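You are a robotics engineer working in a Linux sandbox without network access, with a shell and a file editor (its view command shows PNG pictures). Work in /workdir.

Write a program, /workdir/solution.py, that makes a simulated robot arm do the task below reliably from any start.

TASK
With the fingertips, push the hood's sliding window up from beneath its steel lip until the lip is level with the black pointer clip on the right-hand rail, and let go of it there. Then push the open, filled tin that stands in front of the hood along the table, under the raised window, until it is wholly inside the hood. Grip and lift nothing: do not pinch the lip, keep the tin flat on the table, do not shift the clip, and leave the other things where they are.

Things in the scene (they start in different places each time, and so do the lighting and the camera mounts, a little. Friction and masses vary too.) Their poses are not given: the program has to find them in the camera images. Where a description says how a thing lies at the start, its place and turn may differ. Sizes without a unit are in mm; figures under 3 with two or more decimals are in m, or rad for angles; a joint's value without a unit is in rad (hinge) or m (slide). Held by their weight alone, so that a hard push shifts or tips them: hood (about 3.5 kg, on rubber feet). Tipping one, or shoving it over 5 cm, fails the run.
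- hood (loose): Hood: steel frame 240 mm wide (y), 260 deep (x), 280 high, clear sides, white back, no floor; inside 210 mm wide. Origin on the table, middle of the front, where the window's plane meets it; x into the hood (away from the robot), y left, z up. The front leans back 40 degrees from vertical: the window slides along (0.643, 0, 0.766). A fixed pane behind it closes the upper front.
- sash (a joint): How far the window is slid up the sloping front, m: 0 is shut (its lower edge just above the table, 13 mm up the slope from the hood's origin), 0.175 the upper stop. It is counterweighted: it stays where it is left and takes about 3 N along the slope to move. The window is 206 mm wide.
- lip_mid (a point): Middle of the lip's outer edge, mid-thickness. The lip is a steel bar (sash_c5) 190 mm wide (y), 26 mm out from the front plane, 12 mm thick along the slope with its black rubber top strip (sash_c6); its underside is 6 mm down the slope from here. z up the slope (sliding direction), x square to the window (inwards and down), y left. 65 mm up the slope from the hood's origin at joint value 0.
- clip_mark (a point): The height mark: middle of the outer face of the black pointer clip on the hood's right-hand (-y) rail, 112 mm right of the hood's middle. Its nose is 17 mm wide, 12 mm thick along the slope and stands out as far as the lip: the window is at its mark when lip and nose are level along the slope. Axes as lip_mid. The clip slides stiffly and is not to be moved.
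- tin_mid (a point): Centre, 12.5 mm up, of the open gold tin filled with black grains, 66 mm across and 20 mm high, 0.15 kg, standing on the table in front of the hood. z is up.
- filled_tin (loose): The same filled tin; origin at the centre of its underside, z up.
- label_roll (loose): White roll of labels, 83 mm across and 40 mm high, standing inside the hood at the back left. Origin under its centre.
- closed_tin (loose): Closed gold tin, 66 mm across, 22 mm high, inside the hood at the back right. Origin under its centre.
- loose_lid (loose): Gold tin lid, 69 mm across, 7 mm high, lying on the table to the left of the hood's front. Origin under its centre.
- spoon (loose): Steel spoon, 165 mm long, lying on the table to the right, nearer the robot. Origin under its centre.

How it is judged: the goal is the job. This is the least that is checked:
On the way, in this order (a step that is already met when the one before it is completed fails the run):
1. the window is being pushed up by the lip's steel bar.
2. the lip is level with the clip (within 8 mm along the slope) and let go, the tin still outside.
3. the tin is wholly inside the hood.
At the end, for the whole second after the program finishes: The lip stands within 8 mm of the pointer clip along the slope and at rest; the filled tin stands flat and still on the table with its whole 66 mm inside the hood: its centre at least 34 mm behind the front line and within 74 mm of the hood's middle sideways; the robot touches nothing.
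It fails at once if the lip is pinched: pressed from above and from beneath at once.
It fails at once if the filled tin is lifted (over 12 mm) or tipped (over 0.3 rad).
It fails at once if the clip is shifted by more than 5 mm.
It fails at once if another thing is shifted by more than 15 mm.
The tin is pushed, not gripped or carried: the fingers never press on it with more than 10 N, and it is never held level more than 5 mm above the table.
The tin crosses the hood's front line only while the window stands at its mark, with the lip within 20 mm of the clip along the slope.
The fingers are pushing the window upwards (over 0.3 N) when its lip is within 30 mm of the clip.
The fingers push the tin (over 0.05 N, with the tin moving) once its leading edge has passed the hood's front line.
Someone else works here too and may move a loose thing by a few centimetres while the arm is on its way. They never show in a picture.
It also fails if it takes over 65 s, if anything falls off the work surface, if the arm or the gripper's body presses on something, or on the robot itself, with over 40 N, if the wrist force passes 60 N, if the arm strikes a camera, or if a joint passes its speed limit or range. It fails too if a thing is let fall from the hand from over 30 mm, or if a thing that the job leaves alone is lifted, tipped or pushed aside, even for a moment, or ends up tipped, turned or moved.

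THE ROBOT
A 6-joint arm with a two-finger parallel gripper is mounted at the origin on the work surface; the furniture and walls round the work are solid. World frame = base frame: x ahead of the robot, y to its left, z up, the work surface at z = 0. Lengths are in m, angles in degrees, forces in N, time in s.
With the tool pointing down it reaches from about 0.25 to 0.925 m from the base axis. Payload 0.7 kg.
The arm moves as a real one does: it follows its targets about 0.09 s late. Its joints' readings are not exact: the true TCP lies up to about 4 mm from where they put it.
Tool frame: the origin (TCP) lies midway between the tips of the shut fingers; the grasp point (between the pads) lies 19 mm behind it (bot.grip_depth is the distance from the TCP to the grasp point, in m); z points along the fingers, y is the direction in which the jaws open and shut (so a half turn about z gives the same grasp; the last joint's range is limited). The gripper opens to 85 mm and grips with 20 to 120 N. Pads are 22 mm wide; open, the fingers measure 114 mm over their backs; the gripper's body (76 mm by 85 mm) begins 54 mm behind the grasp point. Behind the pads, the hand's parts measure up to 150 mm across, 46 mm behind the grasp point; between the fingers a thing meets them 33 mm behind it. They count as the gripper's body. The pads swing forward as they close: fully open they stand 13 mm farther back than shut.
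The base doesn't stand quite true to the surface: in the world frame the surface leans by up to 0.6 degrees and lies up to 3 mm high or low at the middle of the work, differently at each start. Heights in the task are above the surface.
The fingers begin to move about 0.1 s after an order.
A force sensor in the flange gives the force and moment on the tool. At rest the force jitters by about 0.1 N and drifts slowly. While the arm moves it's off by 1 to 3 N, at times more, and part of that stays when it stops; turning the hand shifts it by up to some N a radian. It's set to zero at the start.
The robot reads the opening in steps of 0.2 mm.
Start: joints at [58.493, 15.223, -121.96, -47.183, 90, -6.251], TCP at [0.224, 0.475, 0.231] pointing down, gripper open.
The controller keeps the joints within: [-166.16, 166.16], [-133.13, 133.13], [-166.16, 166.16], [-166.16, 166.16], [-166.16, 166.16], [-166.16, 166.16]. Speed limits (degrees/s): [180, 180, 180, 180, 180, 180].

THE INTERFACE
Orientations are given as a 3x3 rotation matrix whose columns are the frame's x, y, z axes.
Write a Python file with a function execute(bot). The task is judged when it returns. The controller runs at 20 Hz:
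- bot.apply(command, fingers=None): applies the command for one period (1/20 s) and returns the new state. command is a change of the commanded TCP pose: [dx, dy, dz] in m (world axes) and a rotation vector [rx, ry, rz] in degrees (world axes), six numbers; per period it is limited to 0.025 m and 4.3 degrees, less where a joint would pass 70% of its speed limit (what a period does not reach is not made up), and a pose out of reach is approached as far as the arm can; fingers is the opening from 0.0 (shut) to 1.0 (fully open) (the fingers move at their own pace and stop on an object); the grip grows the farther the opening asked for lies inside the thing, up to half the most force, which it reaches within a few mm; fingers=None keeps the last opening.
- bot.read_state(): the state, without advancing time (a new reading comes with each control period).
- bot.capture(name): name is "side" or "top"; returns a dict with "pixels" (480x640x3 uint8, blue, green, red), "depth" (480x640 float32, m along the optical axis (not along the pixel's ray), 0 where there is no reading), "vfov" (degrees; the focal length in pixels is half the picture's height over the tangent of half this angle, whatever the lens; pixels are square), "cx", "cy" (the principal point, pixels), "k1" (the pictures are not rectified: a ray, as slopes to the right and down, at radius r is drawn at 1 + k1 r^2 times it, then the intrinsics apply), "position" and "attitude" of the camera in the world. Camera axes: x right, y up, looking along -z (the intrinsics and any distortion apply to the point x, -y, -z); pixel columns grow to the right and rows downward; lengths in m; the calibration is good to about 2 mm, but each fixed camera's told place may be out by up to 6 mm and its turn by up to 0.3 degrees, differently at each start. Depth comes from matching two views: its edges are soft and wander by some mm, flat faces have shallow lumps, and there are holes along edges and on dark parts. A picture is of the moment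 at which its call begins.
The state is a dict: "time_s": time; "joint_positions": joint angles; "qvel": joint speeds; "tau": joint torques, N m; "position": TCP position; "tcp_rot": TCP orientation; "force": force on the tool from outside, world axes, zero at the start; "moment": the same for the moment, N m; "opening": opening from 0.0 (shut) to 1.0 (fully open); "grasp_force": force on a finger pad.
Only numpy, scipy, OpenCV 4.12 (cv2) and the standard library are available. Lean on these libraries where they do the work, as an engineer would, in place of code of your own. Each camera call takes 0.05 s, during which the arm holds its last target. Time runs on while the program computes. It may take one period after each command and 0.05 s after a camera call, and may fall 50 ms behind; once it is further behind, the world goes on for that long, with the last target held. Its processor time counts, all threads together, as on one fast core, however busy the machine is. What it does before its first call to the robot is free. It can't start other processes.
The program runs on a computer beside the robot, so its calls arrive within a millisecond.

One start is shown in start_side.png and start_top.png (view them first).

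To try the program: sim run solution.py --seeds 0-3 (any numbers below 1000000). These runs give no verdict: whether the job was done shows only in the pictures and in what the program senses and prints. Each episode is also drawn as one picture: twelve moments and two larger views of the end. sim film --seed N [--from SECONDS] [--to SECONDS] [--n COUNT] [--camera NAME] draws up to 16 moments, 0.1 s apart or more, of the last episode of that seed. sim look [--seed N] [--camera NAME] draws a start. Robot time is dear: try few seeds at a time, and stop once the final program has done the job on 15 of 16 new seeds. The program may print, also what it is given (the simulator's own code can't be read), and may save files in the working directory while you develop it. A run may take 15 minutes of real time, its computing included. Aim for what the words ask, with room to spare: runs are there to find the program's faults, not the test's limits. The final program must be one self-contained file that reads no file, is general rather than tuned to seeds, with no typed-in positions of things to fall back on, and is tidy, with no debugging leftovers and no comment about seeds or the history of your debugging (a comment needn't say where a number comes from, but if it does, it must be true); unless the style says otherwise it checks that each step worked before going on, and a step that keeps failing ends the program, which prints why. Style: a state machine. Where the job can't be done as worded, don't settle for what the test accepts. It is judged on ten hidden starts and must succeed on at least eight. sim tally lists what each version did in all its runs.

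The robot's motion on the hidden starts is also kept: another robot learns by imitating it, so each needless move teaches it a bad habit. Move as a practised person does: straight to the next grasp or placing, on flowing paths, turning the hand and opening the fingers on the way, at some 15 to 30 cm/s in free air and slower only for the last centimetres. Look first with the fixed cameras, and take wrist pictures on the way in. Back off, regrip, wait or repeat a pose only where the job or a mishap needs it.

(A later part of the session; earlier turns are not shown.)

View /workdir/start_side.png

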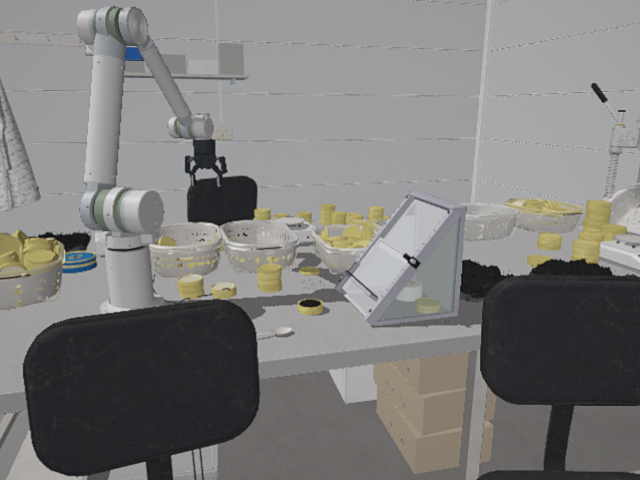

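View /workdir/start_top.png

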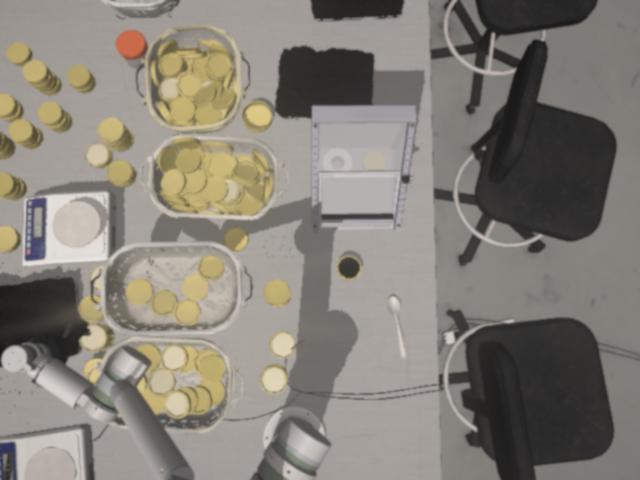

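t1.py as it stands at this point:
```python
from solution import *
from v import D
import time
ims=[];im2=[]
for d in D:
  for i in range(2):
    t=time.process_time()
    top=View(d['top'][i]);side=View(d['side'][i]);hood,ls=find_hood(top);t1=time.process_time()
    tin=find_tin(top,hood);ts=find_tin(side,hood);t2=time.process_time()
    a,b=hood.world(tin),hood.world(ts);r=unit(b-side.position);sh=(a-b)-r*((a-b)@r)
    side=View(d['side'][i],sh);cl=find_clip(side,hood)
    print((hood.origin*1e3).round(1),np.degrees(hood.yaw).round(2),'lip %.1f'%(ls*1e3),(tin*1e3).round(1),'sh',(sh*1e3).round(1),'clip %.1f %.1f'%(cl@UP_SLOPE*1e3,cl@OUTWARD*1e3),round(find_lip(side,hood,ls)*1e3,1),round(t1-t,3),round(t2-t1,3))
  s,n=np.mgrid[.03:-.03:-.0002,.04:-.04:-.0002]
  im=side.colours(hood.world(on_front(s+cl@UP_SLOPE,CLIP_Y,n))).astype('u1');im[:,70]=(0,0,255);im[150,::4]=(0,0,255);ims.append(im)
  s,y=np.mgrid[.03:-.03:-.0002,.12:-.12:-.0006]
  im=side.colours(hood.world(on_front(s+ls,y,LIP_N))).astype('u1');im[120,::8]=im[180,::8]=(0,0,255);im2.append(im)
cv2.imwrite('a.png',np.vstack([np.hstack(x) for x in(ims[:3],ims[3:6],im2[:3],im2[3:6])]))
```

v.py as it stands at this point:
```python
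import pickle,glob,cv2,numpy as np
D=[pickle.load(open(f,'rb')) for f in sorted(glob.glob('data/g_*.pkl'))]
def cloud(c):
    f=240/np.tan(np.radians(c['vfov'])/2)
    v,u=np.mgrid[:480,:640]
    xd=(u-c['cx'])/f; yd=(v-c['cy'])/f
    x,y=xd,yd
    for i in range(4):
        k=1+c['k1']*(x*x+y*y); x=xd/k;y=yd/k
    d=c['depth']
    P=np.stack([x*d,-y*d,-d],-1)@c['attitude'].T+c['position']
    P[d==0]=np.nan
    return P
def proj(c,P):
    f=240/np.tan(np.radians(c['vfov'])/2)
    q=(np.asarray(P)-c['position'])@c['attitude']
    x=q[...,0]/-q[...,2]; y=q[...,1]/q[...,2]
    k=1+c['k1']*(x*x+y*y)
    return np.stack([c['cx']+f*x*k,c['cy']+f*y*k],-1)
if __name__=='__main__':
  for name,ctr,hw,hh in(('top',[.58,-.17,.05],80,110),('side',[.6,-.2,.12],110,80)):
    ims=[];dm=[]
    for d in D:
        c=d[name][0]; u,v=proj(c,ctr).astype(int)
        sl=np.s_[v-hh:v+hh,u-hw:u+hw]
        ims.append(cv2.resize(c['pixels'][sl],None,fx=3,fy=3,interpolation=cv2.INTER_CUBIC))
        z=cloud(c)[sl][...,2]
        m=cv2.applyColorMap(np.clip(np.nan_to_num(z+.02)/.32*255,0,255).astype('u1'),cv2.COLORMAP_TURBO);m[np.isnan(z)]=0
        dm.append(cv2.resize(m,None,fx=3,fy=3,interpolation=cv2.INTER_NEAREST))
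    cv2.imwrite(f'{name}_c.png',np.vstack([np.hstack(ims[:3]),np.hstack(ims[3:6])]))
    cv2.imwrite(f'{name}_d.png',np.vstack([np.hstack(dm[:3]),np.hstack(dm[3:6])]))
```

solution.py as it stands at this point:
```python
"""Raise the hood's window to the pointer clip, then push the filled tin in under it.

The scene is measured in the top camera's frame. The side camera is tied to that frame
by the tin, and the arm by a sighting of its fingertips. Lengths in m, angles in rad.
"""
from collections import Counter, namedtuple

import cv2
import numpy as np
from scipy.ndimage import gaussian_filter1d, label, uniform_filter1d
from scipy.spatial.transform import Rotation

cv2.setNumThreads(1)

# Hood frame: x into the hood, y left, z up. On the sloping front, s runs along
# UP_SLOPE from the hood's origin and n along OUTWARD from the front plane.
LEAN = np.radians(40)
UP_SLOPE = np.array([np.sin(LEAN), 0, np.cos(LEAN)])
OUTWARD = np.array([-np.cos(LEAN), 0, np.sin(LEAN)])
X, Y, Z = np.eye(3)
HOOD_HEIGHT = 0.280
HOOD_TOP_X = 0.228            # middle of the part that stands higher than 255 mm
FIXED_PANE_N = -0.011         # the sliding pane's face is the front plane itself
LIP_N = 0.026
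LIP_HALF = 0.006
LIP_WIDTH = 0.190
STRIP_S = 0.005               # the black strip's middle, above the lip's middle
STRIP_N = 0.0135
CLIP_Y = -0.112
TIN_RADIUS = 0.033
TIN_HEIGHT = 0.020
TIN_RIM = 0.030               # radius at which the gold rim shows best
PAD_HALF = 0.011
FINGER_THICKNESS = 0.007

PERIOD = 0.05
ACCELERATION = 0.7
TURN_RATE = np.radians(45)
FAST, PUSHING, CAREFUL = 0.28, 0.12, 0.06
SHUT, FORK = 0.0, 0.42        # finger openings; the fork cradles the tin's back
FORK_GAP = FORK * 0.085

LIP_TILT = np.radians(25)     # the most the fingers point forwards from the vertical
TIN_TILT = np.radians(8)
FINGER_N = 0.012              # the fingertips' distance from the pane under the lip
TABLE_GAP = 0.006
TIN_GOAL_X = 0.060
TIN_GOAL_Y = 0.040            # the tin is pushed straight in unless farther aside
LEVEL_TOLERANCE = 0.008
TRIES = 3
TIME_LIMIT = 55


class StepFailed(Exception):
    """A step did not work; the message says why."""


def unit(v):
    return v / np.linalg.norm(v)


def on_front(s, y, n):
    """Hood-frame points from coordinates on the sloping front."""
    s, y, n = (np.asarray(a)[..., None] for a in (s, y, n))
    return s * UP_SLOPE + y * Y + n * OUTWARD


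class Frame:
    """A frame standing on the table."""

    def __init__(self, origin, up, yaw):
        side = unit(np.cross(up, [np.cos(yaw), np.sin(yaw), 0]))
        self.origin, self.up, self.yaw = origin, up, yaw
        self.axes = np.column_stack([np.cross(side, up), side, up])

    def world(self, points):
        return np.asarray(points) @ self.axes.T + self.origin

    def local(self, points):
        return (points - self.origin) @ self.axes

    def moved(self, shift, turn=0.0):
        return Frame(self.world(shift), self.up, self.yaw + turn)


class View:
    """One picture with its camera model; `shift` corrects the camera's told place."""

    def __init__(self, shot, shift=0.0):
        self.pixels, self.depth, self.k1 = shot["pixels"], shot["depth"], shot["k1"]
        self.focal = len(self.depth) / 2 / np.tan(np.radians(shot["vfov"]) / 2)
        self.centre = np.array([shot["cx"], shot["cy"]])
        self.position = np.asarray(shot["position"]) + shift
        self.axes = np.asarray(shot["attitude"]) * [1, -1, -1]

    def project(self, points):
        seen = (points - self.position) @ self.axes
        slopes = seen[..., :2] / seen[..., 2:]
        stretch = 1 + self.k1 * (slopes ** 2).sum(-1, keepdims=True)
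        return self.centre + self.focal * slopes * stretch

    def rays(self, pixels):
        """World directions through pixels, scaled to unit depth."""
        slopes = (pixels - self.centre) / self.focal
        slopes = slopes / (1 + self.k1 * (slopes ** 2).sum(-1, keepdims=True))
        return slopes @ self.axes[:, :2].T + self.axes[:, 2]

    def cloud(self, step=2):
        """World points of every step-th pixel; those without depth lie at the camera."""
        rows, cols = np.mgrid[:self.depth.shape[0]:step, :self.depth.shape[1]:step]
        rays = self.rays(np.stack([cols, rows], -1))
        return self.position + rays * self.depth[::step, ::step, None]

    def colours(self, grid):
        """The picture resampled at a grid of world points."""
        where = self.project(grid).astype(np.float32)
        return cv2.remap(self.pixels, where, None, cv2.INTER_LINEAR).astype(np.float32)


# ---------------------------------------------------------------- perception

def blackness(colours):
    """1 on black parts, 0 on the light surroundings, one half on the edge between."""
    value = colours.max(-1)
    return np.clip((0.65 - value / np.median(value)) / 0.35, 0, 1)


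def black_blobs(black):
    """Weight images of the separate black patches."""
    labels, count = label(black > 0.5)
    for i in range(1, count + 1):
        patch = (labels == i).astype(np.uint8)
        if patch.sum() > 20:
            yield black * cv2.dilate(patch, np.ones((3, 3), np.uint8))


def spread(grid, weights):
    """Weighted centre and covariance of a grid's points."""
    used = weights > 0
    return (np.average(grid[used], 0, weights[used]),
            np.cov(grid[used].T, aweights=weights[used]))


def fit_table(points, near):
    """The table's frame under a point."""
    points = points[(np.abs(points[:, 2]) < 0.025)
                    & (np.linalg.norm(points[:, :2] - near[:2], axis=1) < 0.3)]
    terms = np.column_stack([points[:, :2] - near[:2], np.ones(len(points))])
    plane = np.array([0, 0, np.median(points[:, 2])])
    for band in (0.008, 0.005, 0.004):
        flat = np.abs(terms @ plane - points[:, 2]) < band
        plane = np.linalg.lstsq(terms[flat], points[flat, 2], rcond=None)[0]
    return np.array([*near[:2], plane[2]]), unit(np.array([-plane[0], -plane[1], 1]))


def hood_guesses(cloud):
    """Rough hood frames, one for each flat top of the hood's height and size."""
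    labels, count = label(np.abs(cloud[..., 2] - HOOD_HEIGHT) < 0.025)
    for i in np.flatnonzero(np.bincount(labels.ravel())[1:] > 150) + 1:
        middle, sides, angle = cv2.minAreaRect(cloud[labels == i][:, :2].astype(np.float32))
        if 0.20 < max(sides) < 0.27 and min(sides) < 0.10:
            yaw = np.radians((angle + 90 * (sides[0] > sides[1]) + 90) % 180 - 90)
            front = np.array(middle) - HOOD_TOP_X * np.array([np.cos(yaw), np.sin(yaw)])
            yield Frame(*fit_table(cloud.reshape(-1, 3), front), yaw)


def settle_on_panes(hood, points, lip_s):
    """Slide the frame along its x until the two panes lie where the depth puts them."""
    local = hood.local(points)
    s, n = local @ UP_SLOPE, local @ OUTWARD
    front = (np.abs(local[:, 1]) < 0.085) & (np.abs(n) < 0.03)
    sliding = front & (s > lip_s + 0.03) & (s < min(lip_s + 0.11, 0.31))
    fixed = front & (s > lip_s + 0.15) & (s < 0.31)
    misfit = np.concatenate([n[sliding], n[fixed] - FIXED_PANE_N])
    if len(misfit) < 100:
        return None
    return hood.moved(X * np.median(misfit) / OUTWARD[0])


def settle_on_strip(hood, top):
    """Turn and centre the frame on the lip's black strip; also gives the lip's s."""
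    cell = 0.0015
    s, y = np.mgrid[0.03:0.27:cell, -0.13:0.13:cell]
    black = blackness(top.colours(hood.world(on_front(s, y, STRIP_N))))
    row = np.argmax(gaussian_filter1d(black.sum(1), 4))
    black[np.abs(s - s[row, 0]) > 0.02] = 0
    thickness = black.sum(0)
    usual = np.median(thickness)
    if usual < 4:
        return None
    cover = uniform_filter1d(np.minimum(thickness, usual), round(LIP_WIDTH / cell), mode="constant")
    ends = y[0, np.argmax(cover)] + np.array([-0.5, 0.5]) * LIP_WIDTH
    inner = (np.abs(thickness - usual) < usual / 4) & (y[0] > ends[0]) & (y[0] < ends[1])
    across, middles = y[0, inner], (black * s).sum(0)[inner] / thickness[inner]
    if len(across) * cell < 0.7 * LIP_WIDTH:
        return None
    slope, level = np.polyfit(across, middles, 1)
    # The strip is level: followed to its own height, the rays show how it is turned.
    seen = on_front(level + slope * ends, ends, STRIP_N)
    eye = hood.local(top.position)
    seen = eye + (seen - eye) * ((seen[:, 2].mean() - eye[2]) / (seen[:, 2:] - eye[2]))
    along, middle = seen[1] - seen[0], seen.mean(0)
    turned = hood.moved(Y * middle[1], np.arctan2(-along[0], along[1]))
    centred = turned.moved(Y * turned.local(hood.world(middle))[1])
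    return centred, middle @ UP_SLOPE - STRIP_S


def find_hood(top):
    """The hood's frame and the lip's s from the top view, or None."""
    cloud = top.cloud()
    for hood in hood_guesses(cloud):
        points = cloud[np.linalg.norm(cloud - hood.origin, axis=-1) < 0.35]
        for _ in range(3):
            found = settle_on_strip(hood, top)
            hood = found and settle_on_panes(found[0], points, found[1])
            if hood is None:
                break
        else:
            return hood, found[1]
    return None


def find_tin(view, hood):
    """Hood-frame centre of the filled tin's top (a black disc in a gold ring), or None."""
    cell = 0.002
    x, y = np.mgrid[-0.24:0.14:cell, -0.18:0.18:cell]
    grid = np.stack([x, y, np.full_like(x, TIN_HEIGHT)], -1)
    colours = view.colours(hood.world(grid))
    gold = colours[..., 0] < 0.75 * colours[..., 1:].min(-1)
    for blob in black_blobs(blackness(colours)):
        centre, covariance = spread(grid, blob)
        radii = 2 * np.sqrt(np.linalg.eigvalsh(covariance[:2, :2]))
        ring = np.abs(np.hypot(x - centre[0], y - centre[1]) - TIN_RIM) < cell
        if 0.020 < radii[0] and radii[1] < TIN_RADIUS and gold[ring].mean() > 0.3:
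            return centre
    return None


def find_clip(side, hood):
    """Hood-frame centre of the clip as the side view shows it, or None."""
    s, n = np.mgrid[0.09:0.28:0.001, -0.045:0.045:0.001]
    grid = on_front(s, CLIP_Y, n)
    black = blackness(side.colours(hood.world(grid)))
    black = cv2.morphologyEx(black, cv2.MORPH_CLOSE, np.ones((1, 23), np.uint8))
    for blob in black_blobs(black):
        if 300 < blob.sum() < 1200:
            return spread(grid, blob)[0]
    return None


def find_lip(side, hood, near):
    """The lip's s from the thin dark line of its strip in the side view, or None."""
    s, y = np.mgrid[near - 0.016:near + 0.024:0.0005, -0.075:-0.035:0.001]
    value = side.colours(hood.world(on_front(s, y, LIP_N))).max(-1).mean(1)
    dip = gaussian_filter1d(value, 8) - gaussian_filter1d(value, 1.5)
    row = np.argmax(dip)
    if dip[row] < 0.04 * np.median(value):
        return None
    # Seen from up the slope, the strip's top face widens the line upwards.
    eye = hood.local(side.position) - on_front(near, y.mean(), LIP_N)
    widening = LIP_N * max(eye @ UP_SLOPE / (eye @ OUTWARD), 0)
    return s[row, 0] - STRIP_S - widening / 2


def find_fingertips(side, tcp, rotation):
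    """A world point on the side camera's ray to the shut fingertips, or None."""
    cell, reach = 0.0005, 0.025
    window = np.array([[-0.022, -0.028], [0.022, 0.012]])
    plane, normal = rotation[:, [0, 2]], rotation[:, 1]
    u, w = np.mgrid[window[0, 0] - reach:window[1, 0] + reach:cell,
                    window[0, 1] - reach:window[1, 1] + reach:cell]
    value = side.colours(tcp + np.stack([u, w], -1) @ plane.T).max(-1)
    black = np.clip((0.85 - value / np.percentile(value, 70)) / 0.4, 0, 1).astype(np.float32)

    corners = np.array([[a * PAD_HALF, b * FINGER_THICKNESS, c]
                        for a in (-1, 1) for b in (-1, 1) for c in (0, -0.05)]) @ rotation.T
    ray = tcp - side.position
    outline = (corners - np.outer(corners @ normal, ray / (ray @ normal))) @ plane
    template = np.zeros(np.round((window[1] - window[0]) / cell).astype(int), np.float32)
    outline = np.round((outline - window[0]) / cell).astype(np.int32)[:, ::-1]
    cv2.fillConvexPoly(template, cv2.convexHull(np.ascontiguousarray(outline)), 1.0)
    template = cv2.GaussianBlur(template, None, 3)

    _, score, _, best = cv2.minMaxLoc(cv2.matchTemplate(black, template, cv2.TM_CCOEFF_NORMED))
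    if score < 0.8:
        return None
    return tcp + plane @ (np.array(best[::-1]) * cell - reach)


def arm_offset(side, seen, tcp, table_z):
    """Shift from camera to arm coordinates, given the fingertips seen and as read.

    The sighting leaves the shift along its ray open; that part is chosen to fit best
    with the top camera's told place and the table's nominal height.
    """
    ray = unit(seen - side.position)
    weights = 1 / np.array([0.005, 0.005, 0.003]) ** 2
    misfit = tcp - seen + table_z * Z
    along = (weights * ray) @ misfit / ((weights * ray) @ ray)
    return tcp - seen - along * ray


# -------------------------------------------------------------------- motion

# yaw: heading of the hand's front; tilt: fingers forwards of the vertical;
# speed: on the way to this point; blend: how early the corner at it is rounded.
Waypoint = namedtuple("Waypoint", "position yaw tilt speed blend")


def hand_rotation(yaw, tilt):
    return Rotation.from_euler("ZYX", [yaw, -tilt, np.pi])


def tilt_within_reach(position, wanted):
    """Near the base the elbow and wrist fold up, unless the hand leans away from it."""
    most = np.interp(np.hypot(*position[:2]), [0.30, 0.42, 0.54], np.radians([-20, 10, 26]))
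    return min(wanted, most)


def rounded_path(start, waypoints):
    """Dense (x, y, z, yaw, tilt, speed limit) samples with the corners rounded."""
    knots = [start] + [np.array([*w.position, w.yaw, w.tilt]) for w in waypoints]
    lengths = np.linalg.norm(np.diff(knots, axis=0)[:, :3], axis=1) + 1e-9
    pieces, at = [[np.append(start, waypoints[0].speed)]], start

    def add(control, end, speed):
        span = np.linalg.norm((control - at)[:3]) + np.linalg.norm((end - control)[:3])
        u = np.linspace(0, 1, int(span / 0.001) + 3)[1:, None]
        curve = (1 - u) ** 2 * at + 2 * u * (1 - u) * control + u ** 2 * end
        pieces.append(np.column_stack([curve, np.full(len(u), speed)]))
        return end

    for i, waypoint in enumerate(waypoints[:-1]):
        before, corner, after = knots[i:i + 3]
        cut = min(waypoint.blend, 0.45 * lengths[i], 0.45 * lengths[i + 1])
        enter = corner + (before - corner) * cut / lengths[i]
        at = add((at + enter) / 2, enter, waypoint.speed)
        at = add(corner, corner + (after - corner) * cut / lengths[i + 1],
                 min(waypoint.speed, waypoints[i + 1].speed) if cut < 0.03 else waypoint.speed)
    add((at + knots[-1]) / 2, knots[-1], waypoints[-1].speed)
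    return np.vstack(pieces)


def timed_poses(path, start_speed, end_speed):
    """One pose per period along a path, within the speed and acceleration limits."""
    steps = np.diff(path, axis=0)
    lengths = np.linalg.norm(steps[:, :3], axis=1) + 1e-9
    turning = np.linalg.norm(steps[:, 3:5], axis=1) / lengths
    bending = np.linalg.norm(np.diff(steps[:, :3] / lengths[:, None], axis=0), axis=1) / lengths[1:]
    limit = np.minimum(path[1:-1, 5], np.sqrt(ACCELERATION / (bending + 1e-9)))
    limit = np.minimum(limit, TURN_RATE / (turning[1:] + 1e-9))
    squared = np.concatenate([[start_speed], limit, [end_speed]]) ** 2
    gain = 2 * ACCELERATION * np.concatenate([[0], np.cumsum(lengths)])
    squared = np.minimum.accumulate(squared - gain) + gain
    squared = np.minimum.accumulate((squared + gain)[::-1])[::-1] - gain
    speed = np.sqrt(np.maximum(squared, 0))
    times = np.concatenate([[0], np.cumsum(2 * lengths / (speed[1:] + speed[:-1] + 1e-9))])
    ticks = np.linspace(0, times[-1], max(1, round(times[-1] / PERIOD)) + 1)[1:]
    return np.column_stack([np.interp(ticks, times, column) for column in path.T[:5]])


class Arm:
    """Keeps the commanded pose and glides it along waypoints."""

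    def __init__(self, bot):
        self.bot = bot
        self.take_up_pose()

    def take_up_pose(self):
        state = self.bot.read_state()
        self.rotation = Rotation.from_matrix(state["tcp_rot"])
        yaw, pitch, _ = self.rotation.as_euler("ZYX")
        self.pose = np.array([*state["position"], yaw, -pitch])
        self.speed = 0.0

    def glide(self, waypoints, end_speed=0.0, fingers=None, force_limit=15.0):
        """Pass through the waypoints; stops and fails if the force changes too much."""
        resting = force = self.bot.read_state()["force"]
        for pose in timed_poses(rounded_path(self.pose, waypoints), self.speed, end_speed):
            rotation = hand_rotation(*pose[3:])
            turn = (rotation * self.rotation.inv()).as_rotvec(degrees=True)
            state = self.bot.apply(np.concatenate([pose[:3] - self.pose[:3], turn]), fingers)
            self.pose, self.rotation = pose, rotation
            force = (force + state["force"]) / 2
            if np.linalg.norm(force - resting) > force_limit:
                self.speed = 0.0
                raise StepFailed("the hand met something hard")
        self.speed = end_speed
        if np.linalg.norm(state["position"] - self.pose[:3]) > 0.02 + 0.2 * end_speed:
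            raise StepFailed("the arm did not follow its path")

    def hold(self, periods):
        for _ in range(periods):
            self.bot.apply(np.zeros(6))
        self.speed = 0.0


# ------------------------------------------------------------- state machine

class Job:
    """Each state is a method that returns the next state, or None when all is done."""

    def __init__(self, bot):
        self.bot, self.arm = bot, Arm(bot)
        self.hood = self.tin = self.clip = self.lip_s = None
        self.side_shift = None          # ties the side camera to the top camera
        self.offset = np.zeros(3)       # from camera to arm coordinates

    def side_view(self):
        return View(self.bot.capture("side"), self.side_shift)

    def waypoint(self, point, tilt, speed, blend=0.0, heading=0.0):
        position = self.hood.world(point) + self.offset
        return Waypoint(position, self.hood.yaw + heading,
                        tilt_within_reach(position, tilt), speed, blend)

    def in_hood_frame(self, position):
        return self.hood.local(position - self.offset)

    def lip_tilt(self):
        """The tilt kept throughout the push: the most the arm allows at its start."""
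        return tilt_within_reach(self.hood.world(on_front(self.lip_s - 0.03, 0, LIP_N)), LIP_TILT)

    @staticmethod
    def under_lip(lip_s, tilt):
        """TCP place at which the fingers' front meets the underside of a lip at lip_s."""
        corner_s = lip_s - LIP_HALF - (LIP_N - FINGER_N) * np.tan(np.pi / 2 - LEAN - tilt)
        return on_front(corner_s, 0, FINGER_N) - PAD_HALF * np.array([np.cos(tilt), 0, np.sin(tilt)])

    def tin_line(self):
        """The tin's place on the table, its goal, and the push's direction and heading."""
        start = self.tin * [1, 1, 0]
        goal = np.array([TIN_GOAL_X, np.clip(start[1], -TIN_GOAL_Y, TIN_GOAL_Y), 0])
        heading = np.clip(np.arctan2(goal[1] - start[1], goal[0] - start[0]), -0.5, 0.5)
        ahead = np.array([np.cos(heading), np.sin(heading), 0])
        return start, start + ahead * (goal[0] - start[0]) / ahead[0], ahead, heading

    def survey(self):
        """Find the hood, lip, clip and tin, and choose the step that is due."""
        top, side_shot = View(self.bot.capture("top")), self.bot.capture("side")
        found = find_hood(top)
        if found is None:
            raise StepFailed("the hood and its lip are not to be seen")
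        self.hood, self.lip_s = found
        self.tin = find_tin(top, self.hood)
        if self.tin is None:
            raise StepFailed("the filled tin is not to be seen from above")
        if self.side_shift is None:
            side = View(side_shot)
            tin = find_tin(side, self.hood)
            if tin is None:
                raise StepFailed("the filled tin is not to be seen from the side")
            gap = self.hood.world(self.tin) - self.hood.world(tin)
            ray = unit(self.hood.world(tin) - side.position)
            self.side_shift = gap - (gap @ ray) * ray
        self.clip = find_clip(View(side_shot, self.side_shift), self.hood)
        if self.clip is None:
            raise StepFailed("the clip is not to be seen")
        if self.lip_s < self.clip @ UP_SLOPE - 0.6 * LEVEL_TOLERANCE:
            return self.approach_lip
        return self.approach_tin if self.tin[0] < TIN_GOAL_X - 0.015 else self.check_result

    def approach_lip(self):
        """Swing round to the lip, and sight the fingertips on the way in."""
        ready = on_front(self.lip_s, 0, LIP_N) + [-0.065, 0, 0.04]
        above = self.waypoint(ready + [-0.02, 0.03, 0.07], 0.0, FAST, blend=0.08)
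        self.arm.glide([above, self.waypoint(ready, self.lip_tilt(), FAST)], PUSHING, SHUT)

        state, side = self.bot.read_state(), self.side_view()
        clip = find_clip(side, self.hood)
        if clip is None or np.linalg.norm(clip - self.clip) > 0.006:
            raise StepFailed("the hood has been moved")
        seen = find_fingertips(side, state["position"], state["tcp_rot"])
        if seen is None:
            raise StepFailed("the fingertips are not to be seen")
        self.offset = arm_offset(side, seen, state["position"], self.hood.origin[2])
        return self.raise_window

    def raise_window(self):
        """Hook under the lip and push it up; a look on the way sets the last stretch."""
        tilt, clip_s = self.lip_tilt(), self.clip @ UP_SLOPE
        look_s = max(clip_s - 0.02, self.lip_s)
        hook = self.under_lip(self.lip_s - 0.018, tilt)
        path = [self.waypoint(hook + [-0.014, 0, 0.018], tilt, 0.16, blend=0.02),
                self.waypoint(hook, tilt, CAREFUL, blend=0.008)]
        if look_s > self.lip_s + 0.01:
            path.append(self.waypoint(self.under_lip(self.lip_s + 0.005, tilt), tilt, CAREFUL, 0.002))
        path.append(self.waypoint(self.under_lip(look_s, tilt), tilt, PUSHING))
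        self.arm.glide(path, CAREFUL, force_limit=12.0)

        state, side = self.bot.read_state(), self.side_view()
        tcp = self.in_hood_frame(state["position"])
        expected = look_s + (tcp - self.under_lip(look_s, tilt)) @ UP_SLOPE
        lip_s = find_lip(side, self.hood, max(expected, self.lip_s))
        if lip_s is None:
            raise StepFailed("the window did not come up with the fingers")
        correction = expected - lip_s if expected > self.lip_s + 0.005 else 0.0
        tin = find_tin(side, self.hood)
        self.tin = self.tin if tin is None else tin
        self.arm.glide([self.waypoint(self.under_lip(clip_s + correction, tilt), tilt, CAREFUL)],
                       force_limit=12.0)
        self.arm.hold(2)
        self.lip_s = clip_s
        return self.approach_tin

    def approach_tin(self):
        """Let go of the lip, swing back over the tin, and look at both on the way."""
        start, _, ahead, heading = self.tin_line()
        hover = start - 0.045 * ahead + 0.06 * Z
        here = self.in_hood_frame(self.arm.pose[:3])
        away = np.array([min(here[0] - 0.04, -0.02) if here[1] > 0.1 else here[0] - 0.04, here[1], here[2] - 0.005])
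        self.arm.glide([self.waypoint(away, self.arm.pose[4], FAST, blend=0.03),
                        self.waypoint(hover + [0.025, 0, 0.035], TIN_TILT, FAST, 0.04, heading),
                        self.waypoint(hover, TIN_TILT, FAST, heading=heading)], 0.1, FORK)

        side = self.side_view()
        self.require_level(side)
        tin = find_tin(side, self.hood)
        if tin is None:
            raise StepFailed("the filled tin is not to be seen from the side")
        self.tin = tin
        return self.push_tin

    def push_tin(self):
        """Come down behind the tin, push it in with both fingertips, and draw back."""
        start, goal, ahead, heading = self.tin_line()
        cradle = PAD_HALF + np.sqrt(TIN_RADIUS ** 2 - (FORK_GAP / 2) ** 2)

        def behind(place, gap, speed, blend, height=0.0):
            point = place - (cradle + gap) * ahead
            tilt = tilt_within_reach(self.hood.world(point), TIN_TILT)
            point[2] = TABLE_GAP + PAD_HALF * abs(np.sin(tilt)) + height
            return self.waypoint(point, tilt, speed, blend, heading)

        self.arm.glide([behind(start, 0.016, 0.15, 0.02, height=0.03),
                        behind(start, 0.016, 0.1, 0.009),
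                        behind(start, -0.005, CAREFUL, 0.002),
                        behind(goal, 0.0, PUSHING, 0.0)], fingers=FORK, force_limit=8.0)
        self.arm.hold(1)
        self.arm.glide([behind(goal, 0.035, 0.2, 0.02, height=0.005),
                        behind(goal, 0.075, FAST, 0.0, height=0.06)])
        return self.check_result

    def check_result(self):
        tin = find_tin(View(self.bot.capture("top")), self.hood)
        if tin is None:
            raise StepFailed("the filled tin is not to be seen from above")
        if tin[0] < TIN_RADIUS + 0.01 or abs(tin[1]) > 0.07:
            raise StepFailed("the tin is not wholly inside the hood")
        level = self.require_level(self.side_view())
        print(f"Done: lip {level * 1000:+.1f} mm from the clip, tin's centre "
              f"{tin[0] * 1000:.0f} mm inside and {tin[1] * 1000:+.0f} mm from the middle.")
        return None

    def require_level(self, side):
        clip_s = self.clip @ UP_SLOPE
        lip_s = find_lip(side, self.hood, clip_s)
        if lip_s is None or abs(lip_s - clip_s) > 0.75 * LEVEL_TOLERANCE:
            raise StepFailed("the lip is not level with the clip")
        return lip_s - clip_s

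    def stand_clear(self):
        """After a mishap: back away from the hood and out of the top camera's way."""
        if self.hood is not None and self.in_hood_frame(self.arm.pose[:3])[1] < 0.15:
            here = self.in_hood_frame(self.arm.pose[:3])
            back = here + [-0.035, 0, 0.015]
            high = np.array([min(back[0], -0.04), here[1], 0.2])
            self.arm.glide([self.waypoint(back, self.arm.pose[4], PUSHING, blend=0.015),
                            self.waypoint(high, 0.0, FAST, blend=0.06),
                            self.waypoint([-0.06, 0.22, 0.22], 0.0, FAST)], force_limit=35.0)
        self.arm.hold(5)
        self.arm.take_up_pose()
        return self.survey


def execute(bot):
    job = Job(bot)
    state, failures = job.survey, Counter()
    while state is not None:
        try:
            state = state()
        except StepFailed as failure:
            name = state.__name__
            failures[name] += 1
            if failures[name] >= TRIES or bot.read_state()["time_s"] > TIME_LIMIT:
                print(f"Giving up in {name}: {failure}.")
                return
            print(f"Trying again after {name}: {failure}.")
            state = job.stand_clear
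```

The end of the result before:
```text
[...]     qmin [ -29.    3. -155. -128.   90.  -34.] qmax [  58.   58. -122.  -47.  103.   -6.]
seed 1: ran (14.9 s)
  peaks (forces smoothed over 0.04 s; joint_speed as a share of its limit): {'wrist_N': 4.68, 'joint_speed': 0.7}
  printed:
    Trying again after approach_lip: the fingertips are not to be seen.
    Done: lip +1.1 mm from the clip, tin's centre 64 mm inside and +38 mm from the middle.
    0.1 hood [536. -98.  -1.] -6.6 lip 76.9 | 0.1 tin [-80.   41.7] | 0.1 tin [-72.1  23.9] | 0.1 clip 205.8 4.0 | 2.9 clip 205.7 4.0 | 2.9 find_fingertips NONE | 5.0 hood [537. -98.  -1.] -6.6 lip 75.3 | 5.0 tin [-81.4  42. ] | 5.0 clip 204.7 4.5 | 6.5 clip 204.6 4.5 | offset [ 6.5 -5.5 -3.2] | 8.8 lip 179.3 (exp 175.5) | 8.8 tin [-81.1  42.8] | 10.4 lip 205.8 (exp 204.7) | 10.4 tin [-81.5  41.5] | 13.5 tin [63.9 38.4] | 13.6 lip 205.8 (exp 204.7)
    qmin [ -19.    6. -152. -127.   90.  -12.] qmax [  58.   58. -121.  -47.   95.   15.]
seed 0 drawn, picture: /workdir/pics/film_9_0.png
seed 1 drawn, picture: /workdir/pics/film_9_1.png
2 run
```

```bash
cd /workdir; cat > t2.py <<'E'
from solution import *
import pickle,glob,sys
fs=sorted(glob.glob('data/r_*'))[-int(sys.argv[1]):]
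rows=[]
for f in fs:
    d=pickle.load(open(f,'rb'));hood=Frame(*d['hood']);r=[]
    for n,i,res in d['calls']:
        _,st,c=d['shots'][i]
        if n not in('find_fingertips','find_lip'):continue
        v=View(c,d['shift'])
        if n=='find_fingertips':
            w,u=np.mgrid[-.05:.03:.00025,-.04:.04:.00025];R=st['tcp_rot'];p=st['position'] if res is None else res
            im=v.colours(p+u[...,None]*R[:,0]+w[...,None]*R[:,2]).astype('u1');cv2.rectangle(im,(116,50),(204,200),(0,0,255));r.append(im)
        else:
            s,y=np.mgrid[.04:-.04:-.00025,.05:-.15:-.000625]
            im=v.colours(hood.world(on_front(s+(res or .19),y,LIP_N))).astype('u1');im[136,::8]=im[184,::8]=(0,0,255);im[::8,136]=im[::8,200]=(0,255,0);r.append(im)
    r=(r+[r[0]*0]*5)[:5];rows.append(np.hstack(r))
cv2.imwrite('a.png',np.vstack(rows))
E
python t2.py 2
```

View /workdir/a.png

View /workdir/pics/film_9_0.png

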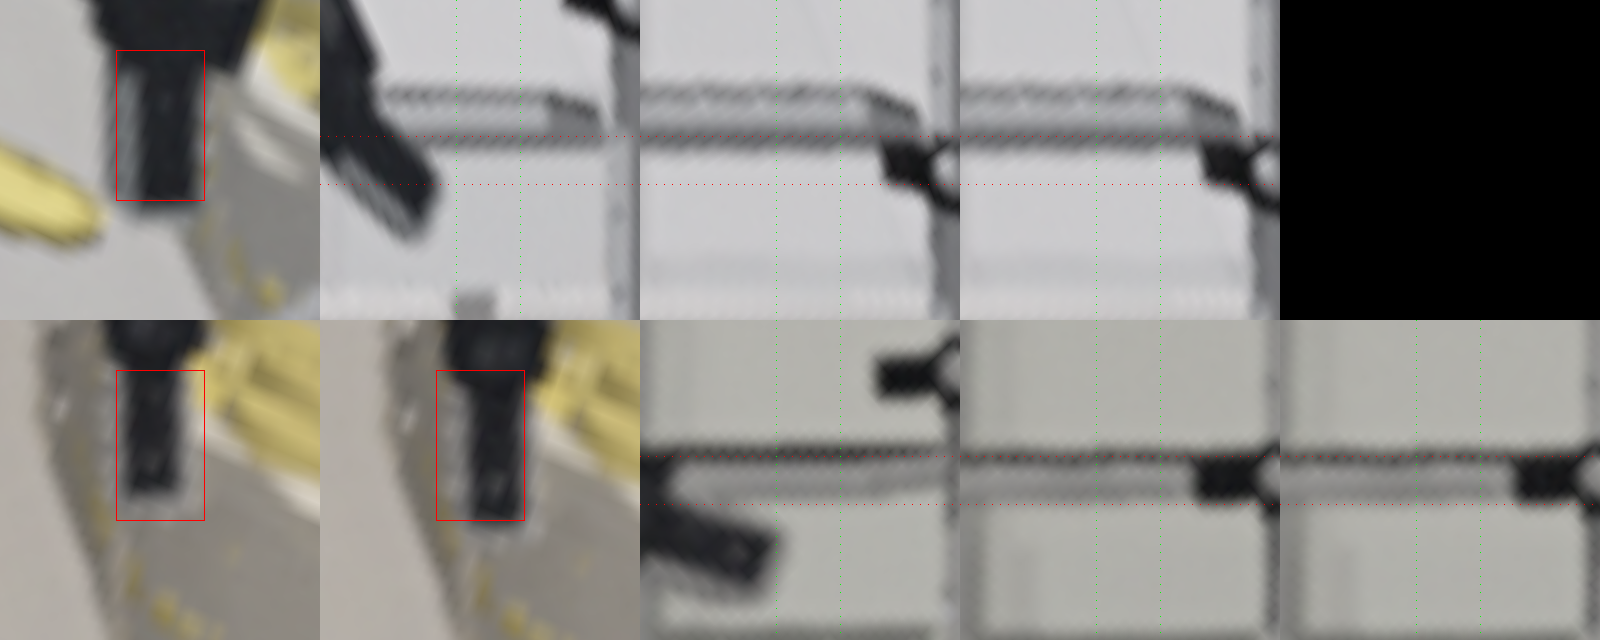

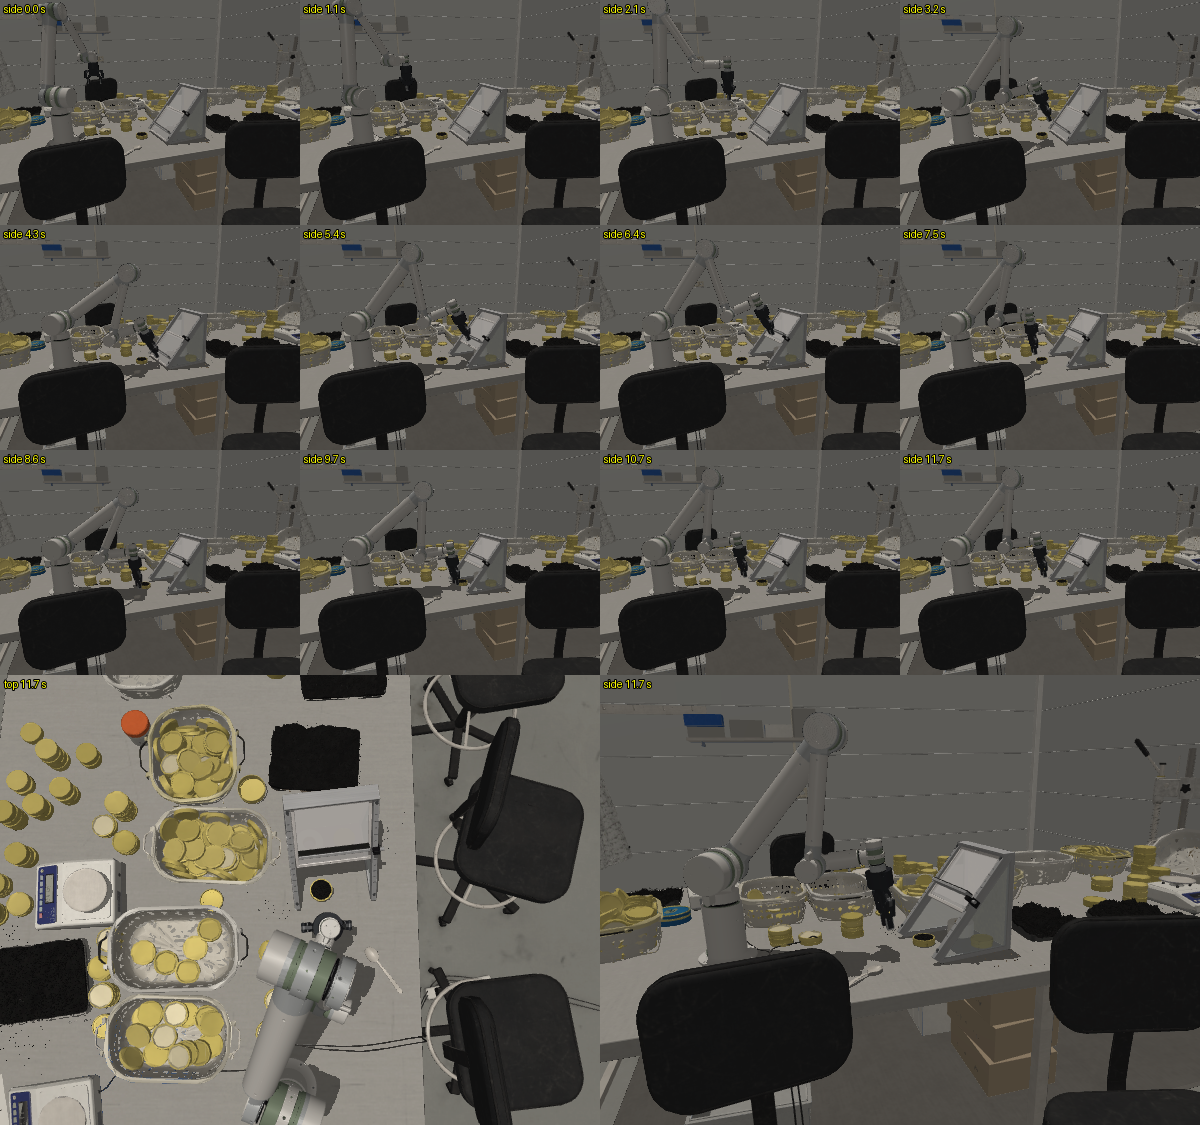

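```bash
cd /workdir; python - <<'E'
s=open('solution.py').read()
a=s.index("def find_lip");b=s.index("def arm_offset")
s=s[:a]+'''def find_lip(side, hood, near):
    """The lip's s in the side view, looked for within 20 mm of `near`, or None.

    Along the slope the picture shows bands: pane, the bar's underside, its outer face,
    the black strip, pane. All shades but the strip's are fitted for each trial place.
    """
    s, y = np.mgrid[near - 0.032:near + 0.032:0.0005, -0.07:-0.04:0.001]
    value = side.colours(hood.world(on_front(s, y, LIP_N))).max(-1).mean(1)
    value = value / np.median(value) - 0.15
    eye = hood.local(side.position) - on_front(near, y.mean(), LIP_N)
    flank = LIP_N * (eye @ UP_SLOPE) / (eye @ OUTWARD)
    edges = [-np.inf, -LIP_HALF + min(flank, -0.001), -LIP_HALF,
             2 * STRIP_S - LIP_HALF, LIP_HALF + max(flank, 0), np.inf]
    trials = near + np.arange(-0.02, 0.02, 0.0005)
    misfits = []
    for trial in trials:
        bands = np.diff(ndtr((trial + np.array(edges) - s[:, :1]) / 0.0016))[:, [0, 1, 2, 4]]
        misfits.append(nnls(bands, value)[1])
    best = np.argmin(misfits)
    return trials[best] if misfits[best] < 0.6 * np.median(misfits) else None


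def find_fingertips(side, tcp, rotation):
    """A world point on the side camera's ray to the shut fingertips, or None."""
    cell, reach = 0.0005, 0.025
    window = np.array([[-0.018, -0.030], [0.018, 0.010]])
    plane, normal = rotation[:, [0, 2]], rotation[:, 1]
    u, w = np.mgrid[window[0, 0] - reach:window[1, 0] + reach:cell,
                    window[0, 1] - reach:window[1, 1] + reach:cell]
    value = side.colours(tcp + np.stack([u, w], -1) @ plane.T).max(-1)
    darkest = np.percentile(value, 2)
    black = np.clip(1 - (value - darkest) / (0.65 * (np.median(value) - darkest)), 0, 1)

    ray = tcp - side.position
    nearer = [1, -np.sign(ray @ normal), 1]
    corners = np.array(list(product(*FINGER_BACK))) * nearer @ rotation.T
    outline = (corners - np.outer(corners @ normal, ray / (ray @ normal))) @ plane
    outline = np.round((outline - window[0]) / cell).astype(np.int32)[:, [1, 0]]
    template = np.zeros(np.round((window[1] - window[0]) / cell).astype(int), np.float32)
    cv2.fillConvexPoly(template, cv2.convexHull(outline.copy()), 1.0)
    template = cv2.GaussianBlur(template, None, 3)

    match = cv2.matchTemplate(black.astype(np.float32), template, cv2.TM_CCOEFF_NORMED)
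    _, score, _, best = cv2.minMaxLoc(match)
    print('score',round(score,2))
    if score < 0.75:
        return None
    return tcp + plane @ (np.array(best[::-1]) * cell - reach)


'''+s[b:]
s=s.replace("FINGER_THICKNESS = 0.007\n","# The black back of a shut fingertip, as ranges along the tool's x, y and z.\nFINGER_BACK = ((-0.0065, 0.0065), (0.0065, 0.009), (-0.05, -0.002))\n")
s=s.replace("namedtuple\n\n","namedtuple\nfrom itertools import product\n\n",1)
s=s.replace("from scipy.spatial.transform import Rotation\n","from scipy.optimize import nnls\nfrom scipy.spatial.transform import Rotation\nfrom scipy.special import ndtr\n")
s=s.replace("    best = np.argmin(misfits)\n","    best = np.argmin(misfits)\n    print('lipfit',round(misfits[best],2),round(np.median(misfits),2),round(min(m for m,t in zip(misfits,trials) if abs(t-trials[best])>.005),2))\n")
open('solution.py','w').write(s)
E
cat > t3.py <<'E'
from solution import *
import pickle,glob,sys,time
for f in sorted(glob.glob('data/r_*'))[-int(sys.argv[1]):]:
    d=pickle.load(open(f,'rb'));hood=Frame(*d['hood']);print(f)
    for n,i,res in d['calls']:
        _,st,c=d['shots'][i];v=View(c,d['shift']);t=time.process_time()
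        if n=='find_lip':print(' lip',res,find_lip(v,hood,(res or .19)+.004),round(time.process_time()-t,3))
        if n=='find_fingertips':
            p=find_fingertips(v,st['position'],st['tcp_rot']);print(' off',(arm_offset(v,p,st['position'],hood.origin[2])*1e3).round(1),round(time.process_time()-t,3))
    print(' top lip',find_hood(View([c for n,_,c in d['shots'] if n=='top'][-1])))
    for x in d['log']:
        if abs(x['qvel']).max()>100:print(round(x['time_s'],2),x['qvel'].round())
E
python t3.py 2; python t1.py
```

```text
data/r_1799217417551672309.pkl
score 1.0
 off [18.3 24.2 18.6] 0.006
lipfit 0.55 1.36 0.81
 lip 0.15903983344719863 0.17103983344719867 0.003
lipfit 0.56 1.3 0.9
 lip 0.20222606913600047 0.2152260691360005 0.003
lipfit 0.56 1.3 0.9
 lip 0.20222606913600047 0.2152260691360005 0.003
 top lip (<solution.Frame object at 0x7f55019b1c70>, np.float64(0.21261750337992305))
2.8 [ -18.   50.  -26. -111.   24.  -12.]
2.85 [ -17.   56.  -26. -116.   26.  -12.]
2.9 [ -16.   60.  -23. -119.   27.  -12.]
2.95 [ -16.   64.  -20. -118.   27.  -11.]
3.0 [ -15.   63.  -16. -108.   25.   -9.]
data/r_1799217421611623553.pkl
score 0.98
 off [ 3.9 -6.8 -5.5] 0.005
score 0.98
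 off [ 3.8 -6.5 -5.1] 0.004
lipfit 0.52 2.47 1.96
 lip 0.17933988149228325 0.17933988149228328 0.003
lipfit 0.57 1.92 1.46
 lip 0.20575049669378792 0.20575049669378795 0.003
lipfit 0.57 1.91 1.46
 lip 0.20575049669378792 0.20575049669378795 0.003
 top lip (<solution.Frame object at 0x7f5501a347a0>, np.float64(0.20549929965629946))
2.6 [ -15.   39.  -27. -107.    7.   -6.]
2.65 [ -13.   44.  -31. -116.    8.   -7.]
2.7 [ -11.   49.  -30. -122.    9.   -8.]
2.75 [ -10.   53.  -28. -125.   10.   -8.]
2.8 [ -10.   58.  -25. -126.   10.   -8.]
2.85 [ -11.   61.  -21. -126.   11.   -8.]
2.9 [ -11.   64.  -17. -122.   11.   -7.]
3.45 [  0. -51.  23. 105.  -8.   0.]
3.5 [  2. -53.  31. 119.  -8.  -0.]
3.55 [  3. -52.  36. 124.  -9.   3.]
3.6 [  5. -47.  39. 123.  -9.   4.]
3.65 [  7. -40.  39. 113.  -8.   7.]
6.15 [ -17.   37.  -33. -111.    7.  -16.]
6.2 [ -14.   44.  -33. -119.    8.  -12.]
6.25 [ -11.   49.  -31. -123.    9.  -10.]
6.3 [ -10.   54.  -28. -125.   10.   -9.]
6.35 [ -10.   58.  -24. -126.   10.   -8.]
6.4 [ -10.   62.  -21. -126.   11.   -8.]
6.45 [ -10.   64.  -17. -122.   11.   -7.]
lipfit 0.28 1.15 0.99
[ 509.  -136.2   11.8] 7.18 lip 63.8 [-70.3  47.6  20. ] sh [ 4.8  3.  10.8] clip 202.2 2.9 65.8 0.025 0.013
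lipfit 0.27 1.15 0.99
[ 508.8 -135.5   11.9] 7.19 lip 64.0 [-70.2  46.9  20. ] sh [ 4.9  3.1 10.8] clip 202.4 2.2 66.0 0.021 0.012
lipfit 0.52 1.79 1.54
[ 472.5 -180.6    6.1] 6.45 lip 76.9 [-79.9  -8.7  20. ] sh [3.9 0.8 3.9] clip 206.7 7.8 78.9 0.021 0.012
lipfit 0.52 1.78 1.53
[ 471.1 -181.2    5.6] 6.45 lip 78.9 [-78.4  -8.3  20. ] sh [3.9 0.6 3.4] clip 207.7 3.5 79.9 0.021 0.012
lipfit 0.37 1.58 1.49
[ 565.1 -135.9    1.9] 1.49 lip 64.1 [-83.7 -33.   20. ] sh [-0.9  3.1  6.5] clip 189.1 8.4 65.1 0.022 0.011
lipfit 0.39 1.58 1.49
[ 565.2 -136.3    1.9] 1.46 lip 64.2 [-83.7 -32.6  20. ] sh [-0.9  3.1  6.4] clip 188.8 7.7 65.2 0.022 0.011
lipfit 1.47 3.69 2.81
[536.  -97.7  -1. ] -6.63 lip 76.9 [-80.   41.7  20. ] sh [-9.5  4.9  5.8] clip 205.8 4.0 78.4 0.021 0.011
lipfit 1.5 3.71 2.84
[536.4 -97.5  -0.9] -6.6 lip 76.5 [-80.4  41.6  20. ] sh [-9.4  4.9  5.8] clip 205.5 4.0 78.0 0.021 0.011
lipfit 0.7 1.75 1.53
[ 557.7 -124.1   -4.9] 1.76 lip 63.1 [-96.9 -10.6  20. ] sh [-4.6 -0.7 -4.5] clip 182.6 3.3 64.6 0.02 0.01
lipfit 0.67 1.72 1.51
[ 557.7 -123.3   -4.9] 1.76 lip 62.8 [-97.  -11.4  20. ] sh [-4.6 -0.6 -4.3] clip 182.8 3.5 64.8 0.019 0.01
lipfit 0.9 2.96 2.52
[ 560.5 -126.3   -1.4] -3.84 lip 64.7 [-84.1 -45.3  20. ] sh [ 1.3 -1.2 -2. ] clip 190.7 1.7 66.2 0.021 0.011
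lipfit 0.9 2.97 2.54
[ 561.9 -125.7   -1. ] -3.86 lip 63.2 [-85.4 -46.   20. ] sh [ 1.3 -1.1 -1.7] clip 189.7 1.8 64.7 0.021 0.011
```

```bash
cd /workdir; cat > t4.py <<'E'
from solution import *
import pickle,glob,sys,time
from scipy.optimize import minimize_scalar
prof=[]
for f in sorted(glob.glob('data/r_*'))[-2:]:
    d=pickle.load(open(f,'rb'));hood=Frame(*d['hood'])
    ii=[1]+[i for n,i,res in d['calls'] if n=='find_lip'][:2]
    for i,near in zip(ii,(.07,.175,.21)):
        side=View(d['shots'][i][2],d['shift'])
        s, y = np.mgrid[near - 0.032:near + 0.032:0.0005, -0.07:-0.04:0.001]
        value = side.colours(hood.world(on_front(s, y, LIP_N))).max(-1).mean(1);value = value / np.median(value) - 0.15
        eye = hood.local(side.position) - on_front(near, y.mean(), LIP_N)
        fl=(eye @ UP_SLOPE) / (eye @ OUTWARD);prof.append((s[:,:1],value,fl,near));print(round(fl*26,1),(value[::3]*100).astype(int)[8:36].tolist())
for th in(.001,.0015,.002,.003):
  for bl in(.001,.0013,.0016):
    for L in(.020,.026):
      o=[]
      for s,value,fl,near in prof:
        flank=fl*L;e=np.array([-np.inf,-.006+min(flank,-.001),-.006,.006-th,.006+max(flank,0),np.inf])
        o.append(min(nnls(np.diff(ndtr((t+e-s)/bl))[:,[0,1,2,4]],value)[1] for t in near+np.arange(-.02,.02,.0005)))
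      print(th,bl,L,np.round(o,2),round(sum(o),2))
E
python t4.py
```

```text
-0.8 [84, 85, 85, 85, 85, 82, 75, 68, 68, 73, 78, 78, 69, 56, 54, 67, 80, 87, 87, 87, 87, 87, 87, 88, 88, 89, 88, 88]
-4.7 [85, 85, 85, 80, 68, 53, 45, 50, 61, 69, 74, 73, 65, 58, 62, 75, 85, 89, 89, 89, 89, 88, 88, 88, 88, 88, 88, 88]
-6.0 [85, 85, 84, 85, 85, 85, 86, 85, 81, 70, 55, 42, 39, 46, 57, 65, 70, 68, 61, 54, 58, 70, 81, 85, 85, 85, 85, 84]
8.4 [87, 87, 87, 87, 87, 87, 87, 87, 87, 87, 88, 88, 88, 86, 81, 73, 68, 69, 74, 79, 79, 68, 44, 20, 10, 19, 42, 68]
3.3 [86, 85, 84, 84, 83, 83, 83, 83, 84, 86, 86, 85, 79, 69, 61, 60, 63, 66, 61, 46, 28, 26, 45, 68, 83, 88, 88, 87]
1.6 [84, 85, 85, 85, 86, 84, 79, 69, 60, 58, 62, 66, 66, 54, 39, 42, 62, 78, 85, 86, 86, 85, 85, 85, 85, 85, 85, 85]
0.001 0.001 0.02 [0.29 0.42 0.41 1.22 0.53 0.38] 3.25
0.001 0.001 0.026 [0.29 0.48 0.48 1.66 0.64 0.48] 4.03
0.001 0.0013 0.02 [0.25 0.33 0.31 1.15 0.38 0.24] 2.66
0.001 0.0013 0.026 [0.25 0.41 0.41 1.58 0.51 0.33] 3.5
0.001 0.0016 0.02 [0.25 0.28 0.26 1.11 0.29 0.18] 2.38
0.001 0.0016 0.026 [0.25 0.37 0.37 1.53 0.41 0.26] 3.19
0.0015 0.001 0.02 [0.37 0.58 0.55 1.33 0.6  0.51] 3.93
0.0015 0.001 0.026 [0.37 0.63 0.63 1.79 0.74 0.62] 4.78
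0.0015 0.0013 0.02 [0.24 0.46 0.42 1.26 0.47 0.37] 3.23
0.0015 0.0013 0.026 [0.24 0.53 0.53 1.72 0.63 0.5 ] 4.14
0.0015 0.0016 0.02 [0.19 0.38 0.34 1.21 0.37 0.29] 2.78
0.0015 0.0016 0.026 [0.19 0.47 0.46 1.65 0.54 0.41] 3.72
0.002 0.001 0.02 [0.54 0.76 0.71 1.43 0.69 0.66] 4.78
0.002 0.001 0.026 [0.54 0.8  0.77 1.93 0.85 0.76] 5.66
0.002 0.0013 0.02 [0.39 0.62 0.57 1.36 0.57 0.54] 4.04
0.002 0.0013 0.026 [0.39 0.68 0.66 1.86 0.75 0.64] 4.97
0.002 0.0016 0.02 [0.28 0.51 0.46 1.31 0.48 0.45] 3.5
0.002 0.0016 0.026 [0.28 0.59 0.57 1.79 0.67 0.56] 4.46
0.003 0.001 0.02 [0.9  1.1  1.02 1.68 0.9  0.94] 6.54
0.003 0.001 0.026 [0.9  1.1  1.06 2.2  1.09 1.05] 7.41
0.003 0.0013 0.02 [0.75 0.95 0.88 1.6  0.81 0.84] 5.83
0.003 0.0013 0.026 [0.75 0.98 0.94 2.12 1.   0.96] 6.76
0.003 0.0016 0.02 [0.63 0.83 0.75 1.54 0.73 0.75] 5.23
0.003 0.0016 0.026 [0.63 0.89 0.83 2.05 0.93 0.87] 6.19
```

```bash
cd /workdir; sed -i 's/(.07,.175,.21)/(.075,.175,.21)/; s/for th in(.001,.0015,.002,.003)/for th in(.001,.0015)/; s/for bl in(.001,.0013,.0016)/for bl in(.0015,.0019)/; s/for L in(.020,.026)/for L in(.012,.015,.018,.021)/' t4.py; python t4.py | tail -16; python - <<'E'
from solution import *
from v import D
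for d in D:
    top=View(d['top'][0]);hood,ls=find_hood(top)
    s,y=np.mgrid[ls-.03:ls+.04:.0005,-.08:.08:.002]
    v=top.colours(hood.world(on_front(s,y,STRIP_N))).max(-1).mean(1);e=hood.local(top.position)-on_front(ls,0,.013);k=e@UP_SLOPE/(e@OUTWARD)
    w=(v<(v.min()+v[-10:].mean())/2).sum()*.5;print(w,k,(w-1)/k)
    L=hood.local(top.cloud(1).reshape(-1,3));L=L[(abs(L[:,1])<.08)&(abs(L@OUTWARD)<.04)&(L[:,2]>.004)];S=L@UP_SLOPE-ls;N=L@OUTWARD
    print([int(round(1e3*np.median(N[abs(S-a)<.002]))) for a in np.arange(-.052,.04,.004)])
E
```

```text
0.001 0.0015 0.012 [0.25 0.23 0.3  0.72 0.38 0.19] 2.06
0.001 0.0015 0.015 [0.25 0.25 0.26 0.65 0.32 0.19] 1.92
0.001 0.0015 0.018 [0.25 0.27 0.26 0.72 0.31 0.17] 1.98
0.001 0.0015 0.021 [0.25 0.3  0.29 0.89 0.33 0.2 ] 2.26
0.001 0.0019 0.012 [0.28 0.18 0.2  0.71 0.41 0.27] 2.05
0.001 0.0019 0.015 [0.28 0.21 0.2  0.63 0.34 0.25] 1.92
0.001 0.0019 0.018 [0.28 0.24 0.21 0.68 0.31 0.23] 1.96
0.001 0.0019 0.021 [0.28 0.29 0.27 0.84 0.29 0.23] 2.2
0.0015 0.0015 0.012 [0.2  0.33 0.35 0.67 0.31 0.19] 2.05
0.0015 0.0015 0.015 [0.2  0.35 0.33 0.68 0.31 0.24] 2.12
0.0015 0.0015 0.018 [0.2  0.38 0.35 0.81 0.36 0.28] 2.38
0.0015 0.0015 0.021 [0.2  0.41 0.38 1.01 0.42 0.33] 2.74
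0.0015 0.0019 0.012 [0.2  0.22 0.21 0.65 0.33 0.22] 1.83
0.0015 0.0019 0.015 [0.2  0.27 0.22 0.64 0.3  0.24] 1.88
0.0015 0.0019 0.018 [0.2  0.3  0.26 0.76 0.31 0.27] 2.1
0.0015 0.0019 0.021 [0.2  0.35 0.31 0.95 0.35 0.3 ] 2.46
17.5 0.8489557927559255 19.43564098483482
[-2, -1, -1, 0, 2, 3, 7, 9, 11, 15, 17, 21, 24, 24, 16, 12, 3, 1, 1, 1, 0, 0, 0]
18.5 0.8785500571391817 19.91918372526793
[-3, 0, 0, 2, 3, 4, 6, 9, 10, 15, 16, 18, 25, 27, 21, 15, 7, 2, 1, 1, 1, 1, 0]
15.5 0.7686100659425703 18.865222617424614
[-2, -1, -2, -1, 0, 1, 3, 6, 9, 12, 14, 19, 22, 23, 16, 9, 2, 0, 0, 0, 0, 0, 0]
16.5 0.7804865841953632 19.859406060104938
[-1, 0, 1, 2, 4, 6, 8, 10, 13, 16, 19, 21, 24, 23, 19, 11, 4, 1, 0, 0, 0, -1, -1]
16.5 0.7828427177716564 19.79963490510634
[-1, 0, 0, 1, 2, 3, 5, 7, 10, 14, 17, 21, 22, 25, 22, 12, 4, 1, 1, 1, 1, 0, 0]
15.5 0.7400898748729222 19.59221507048686
[-3, -3, -2, -2, -2, 1, 3, 5, 7, 12, 16, 18, 20, 19, 11, 5, 2, 1, 0, 1, -1, 1, 0]
```

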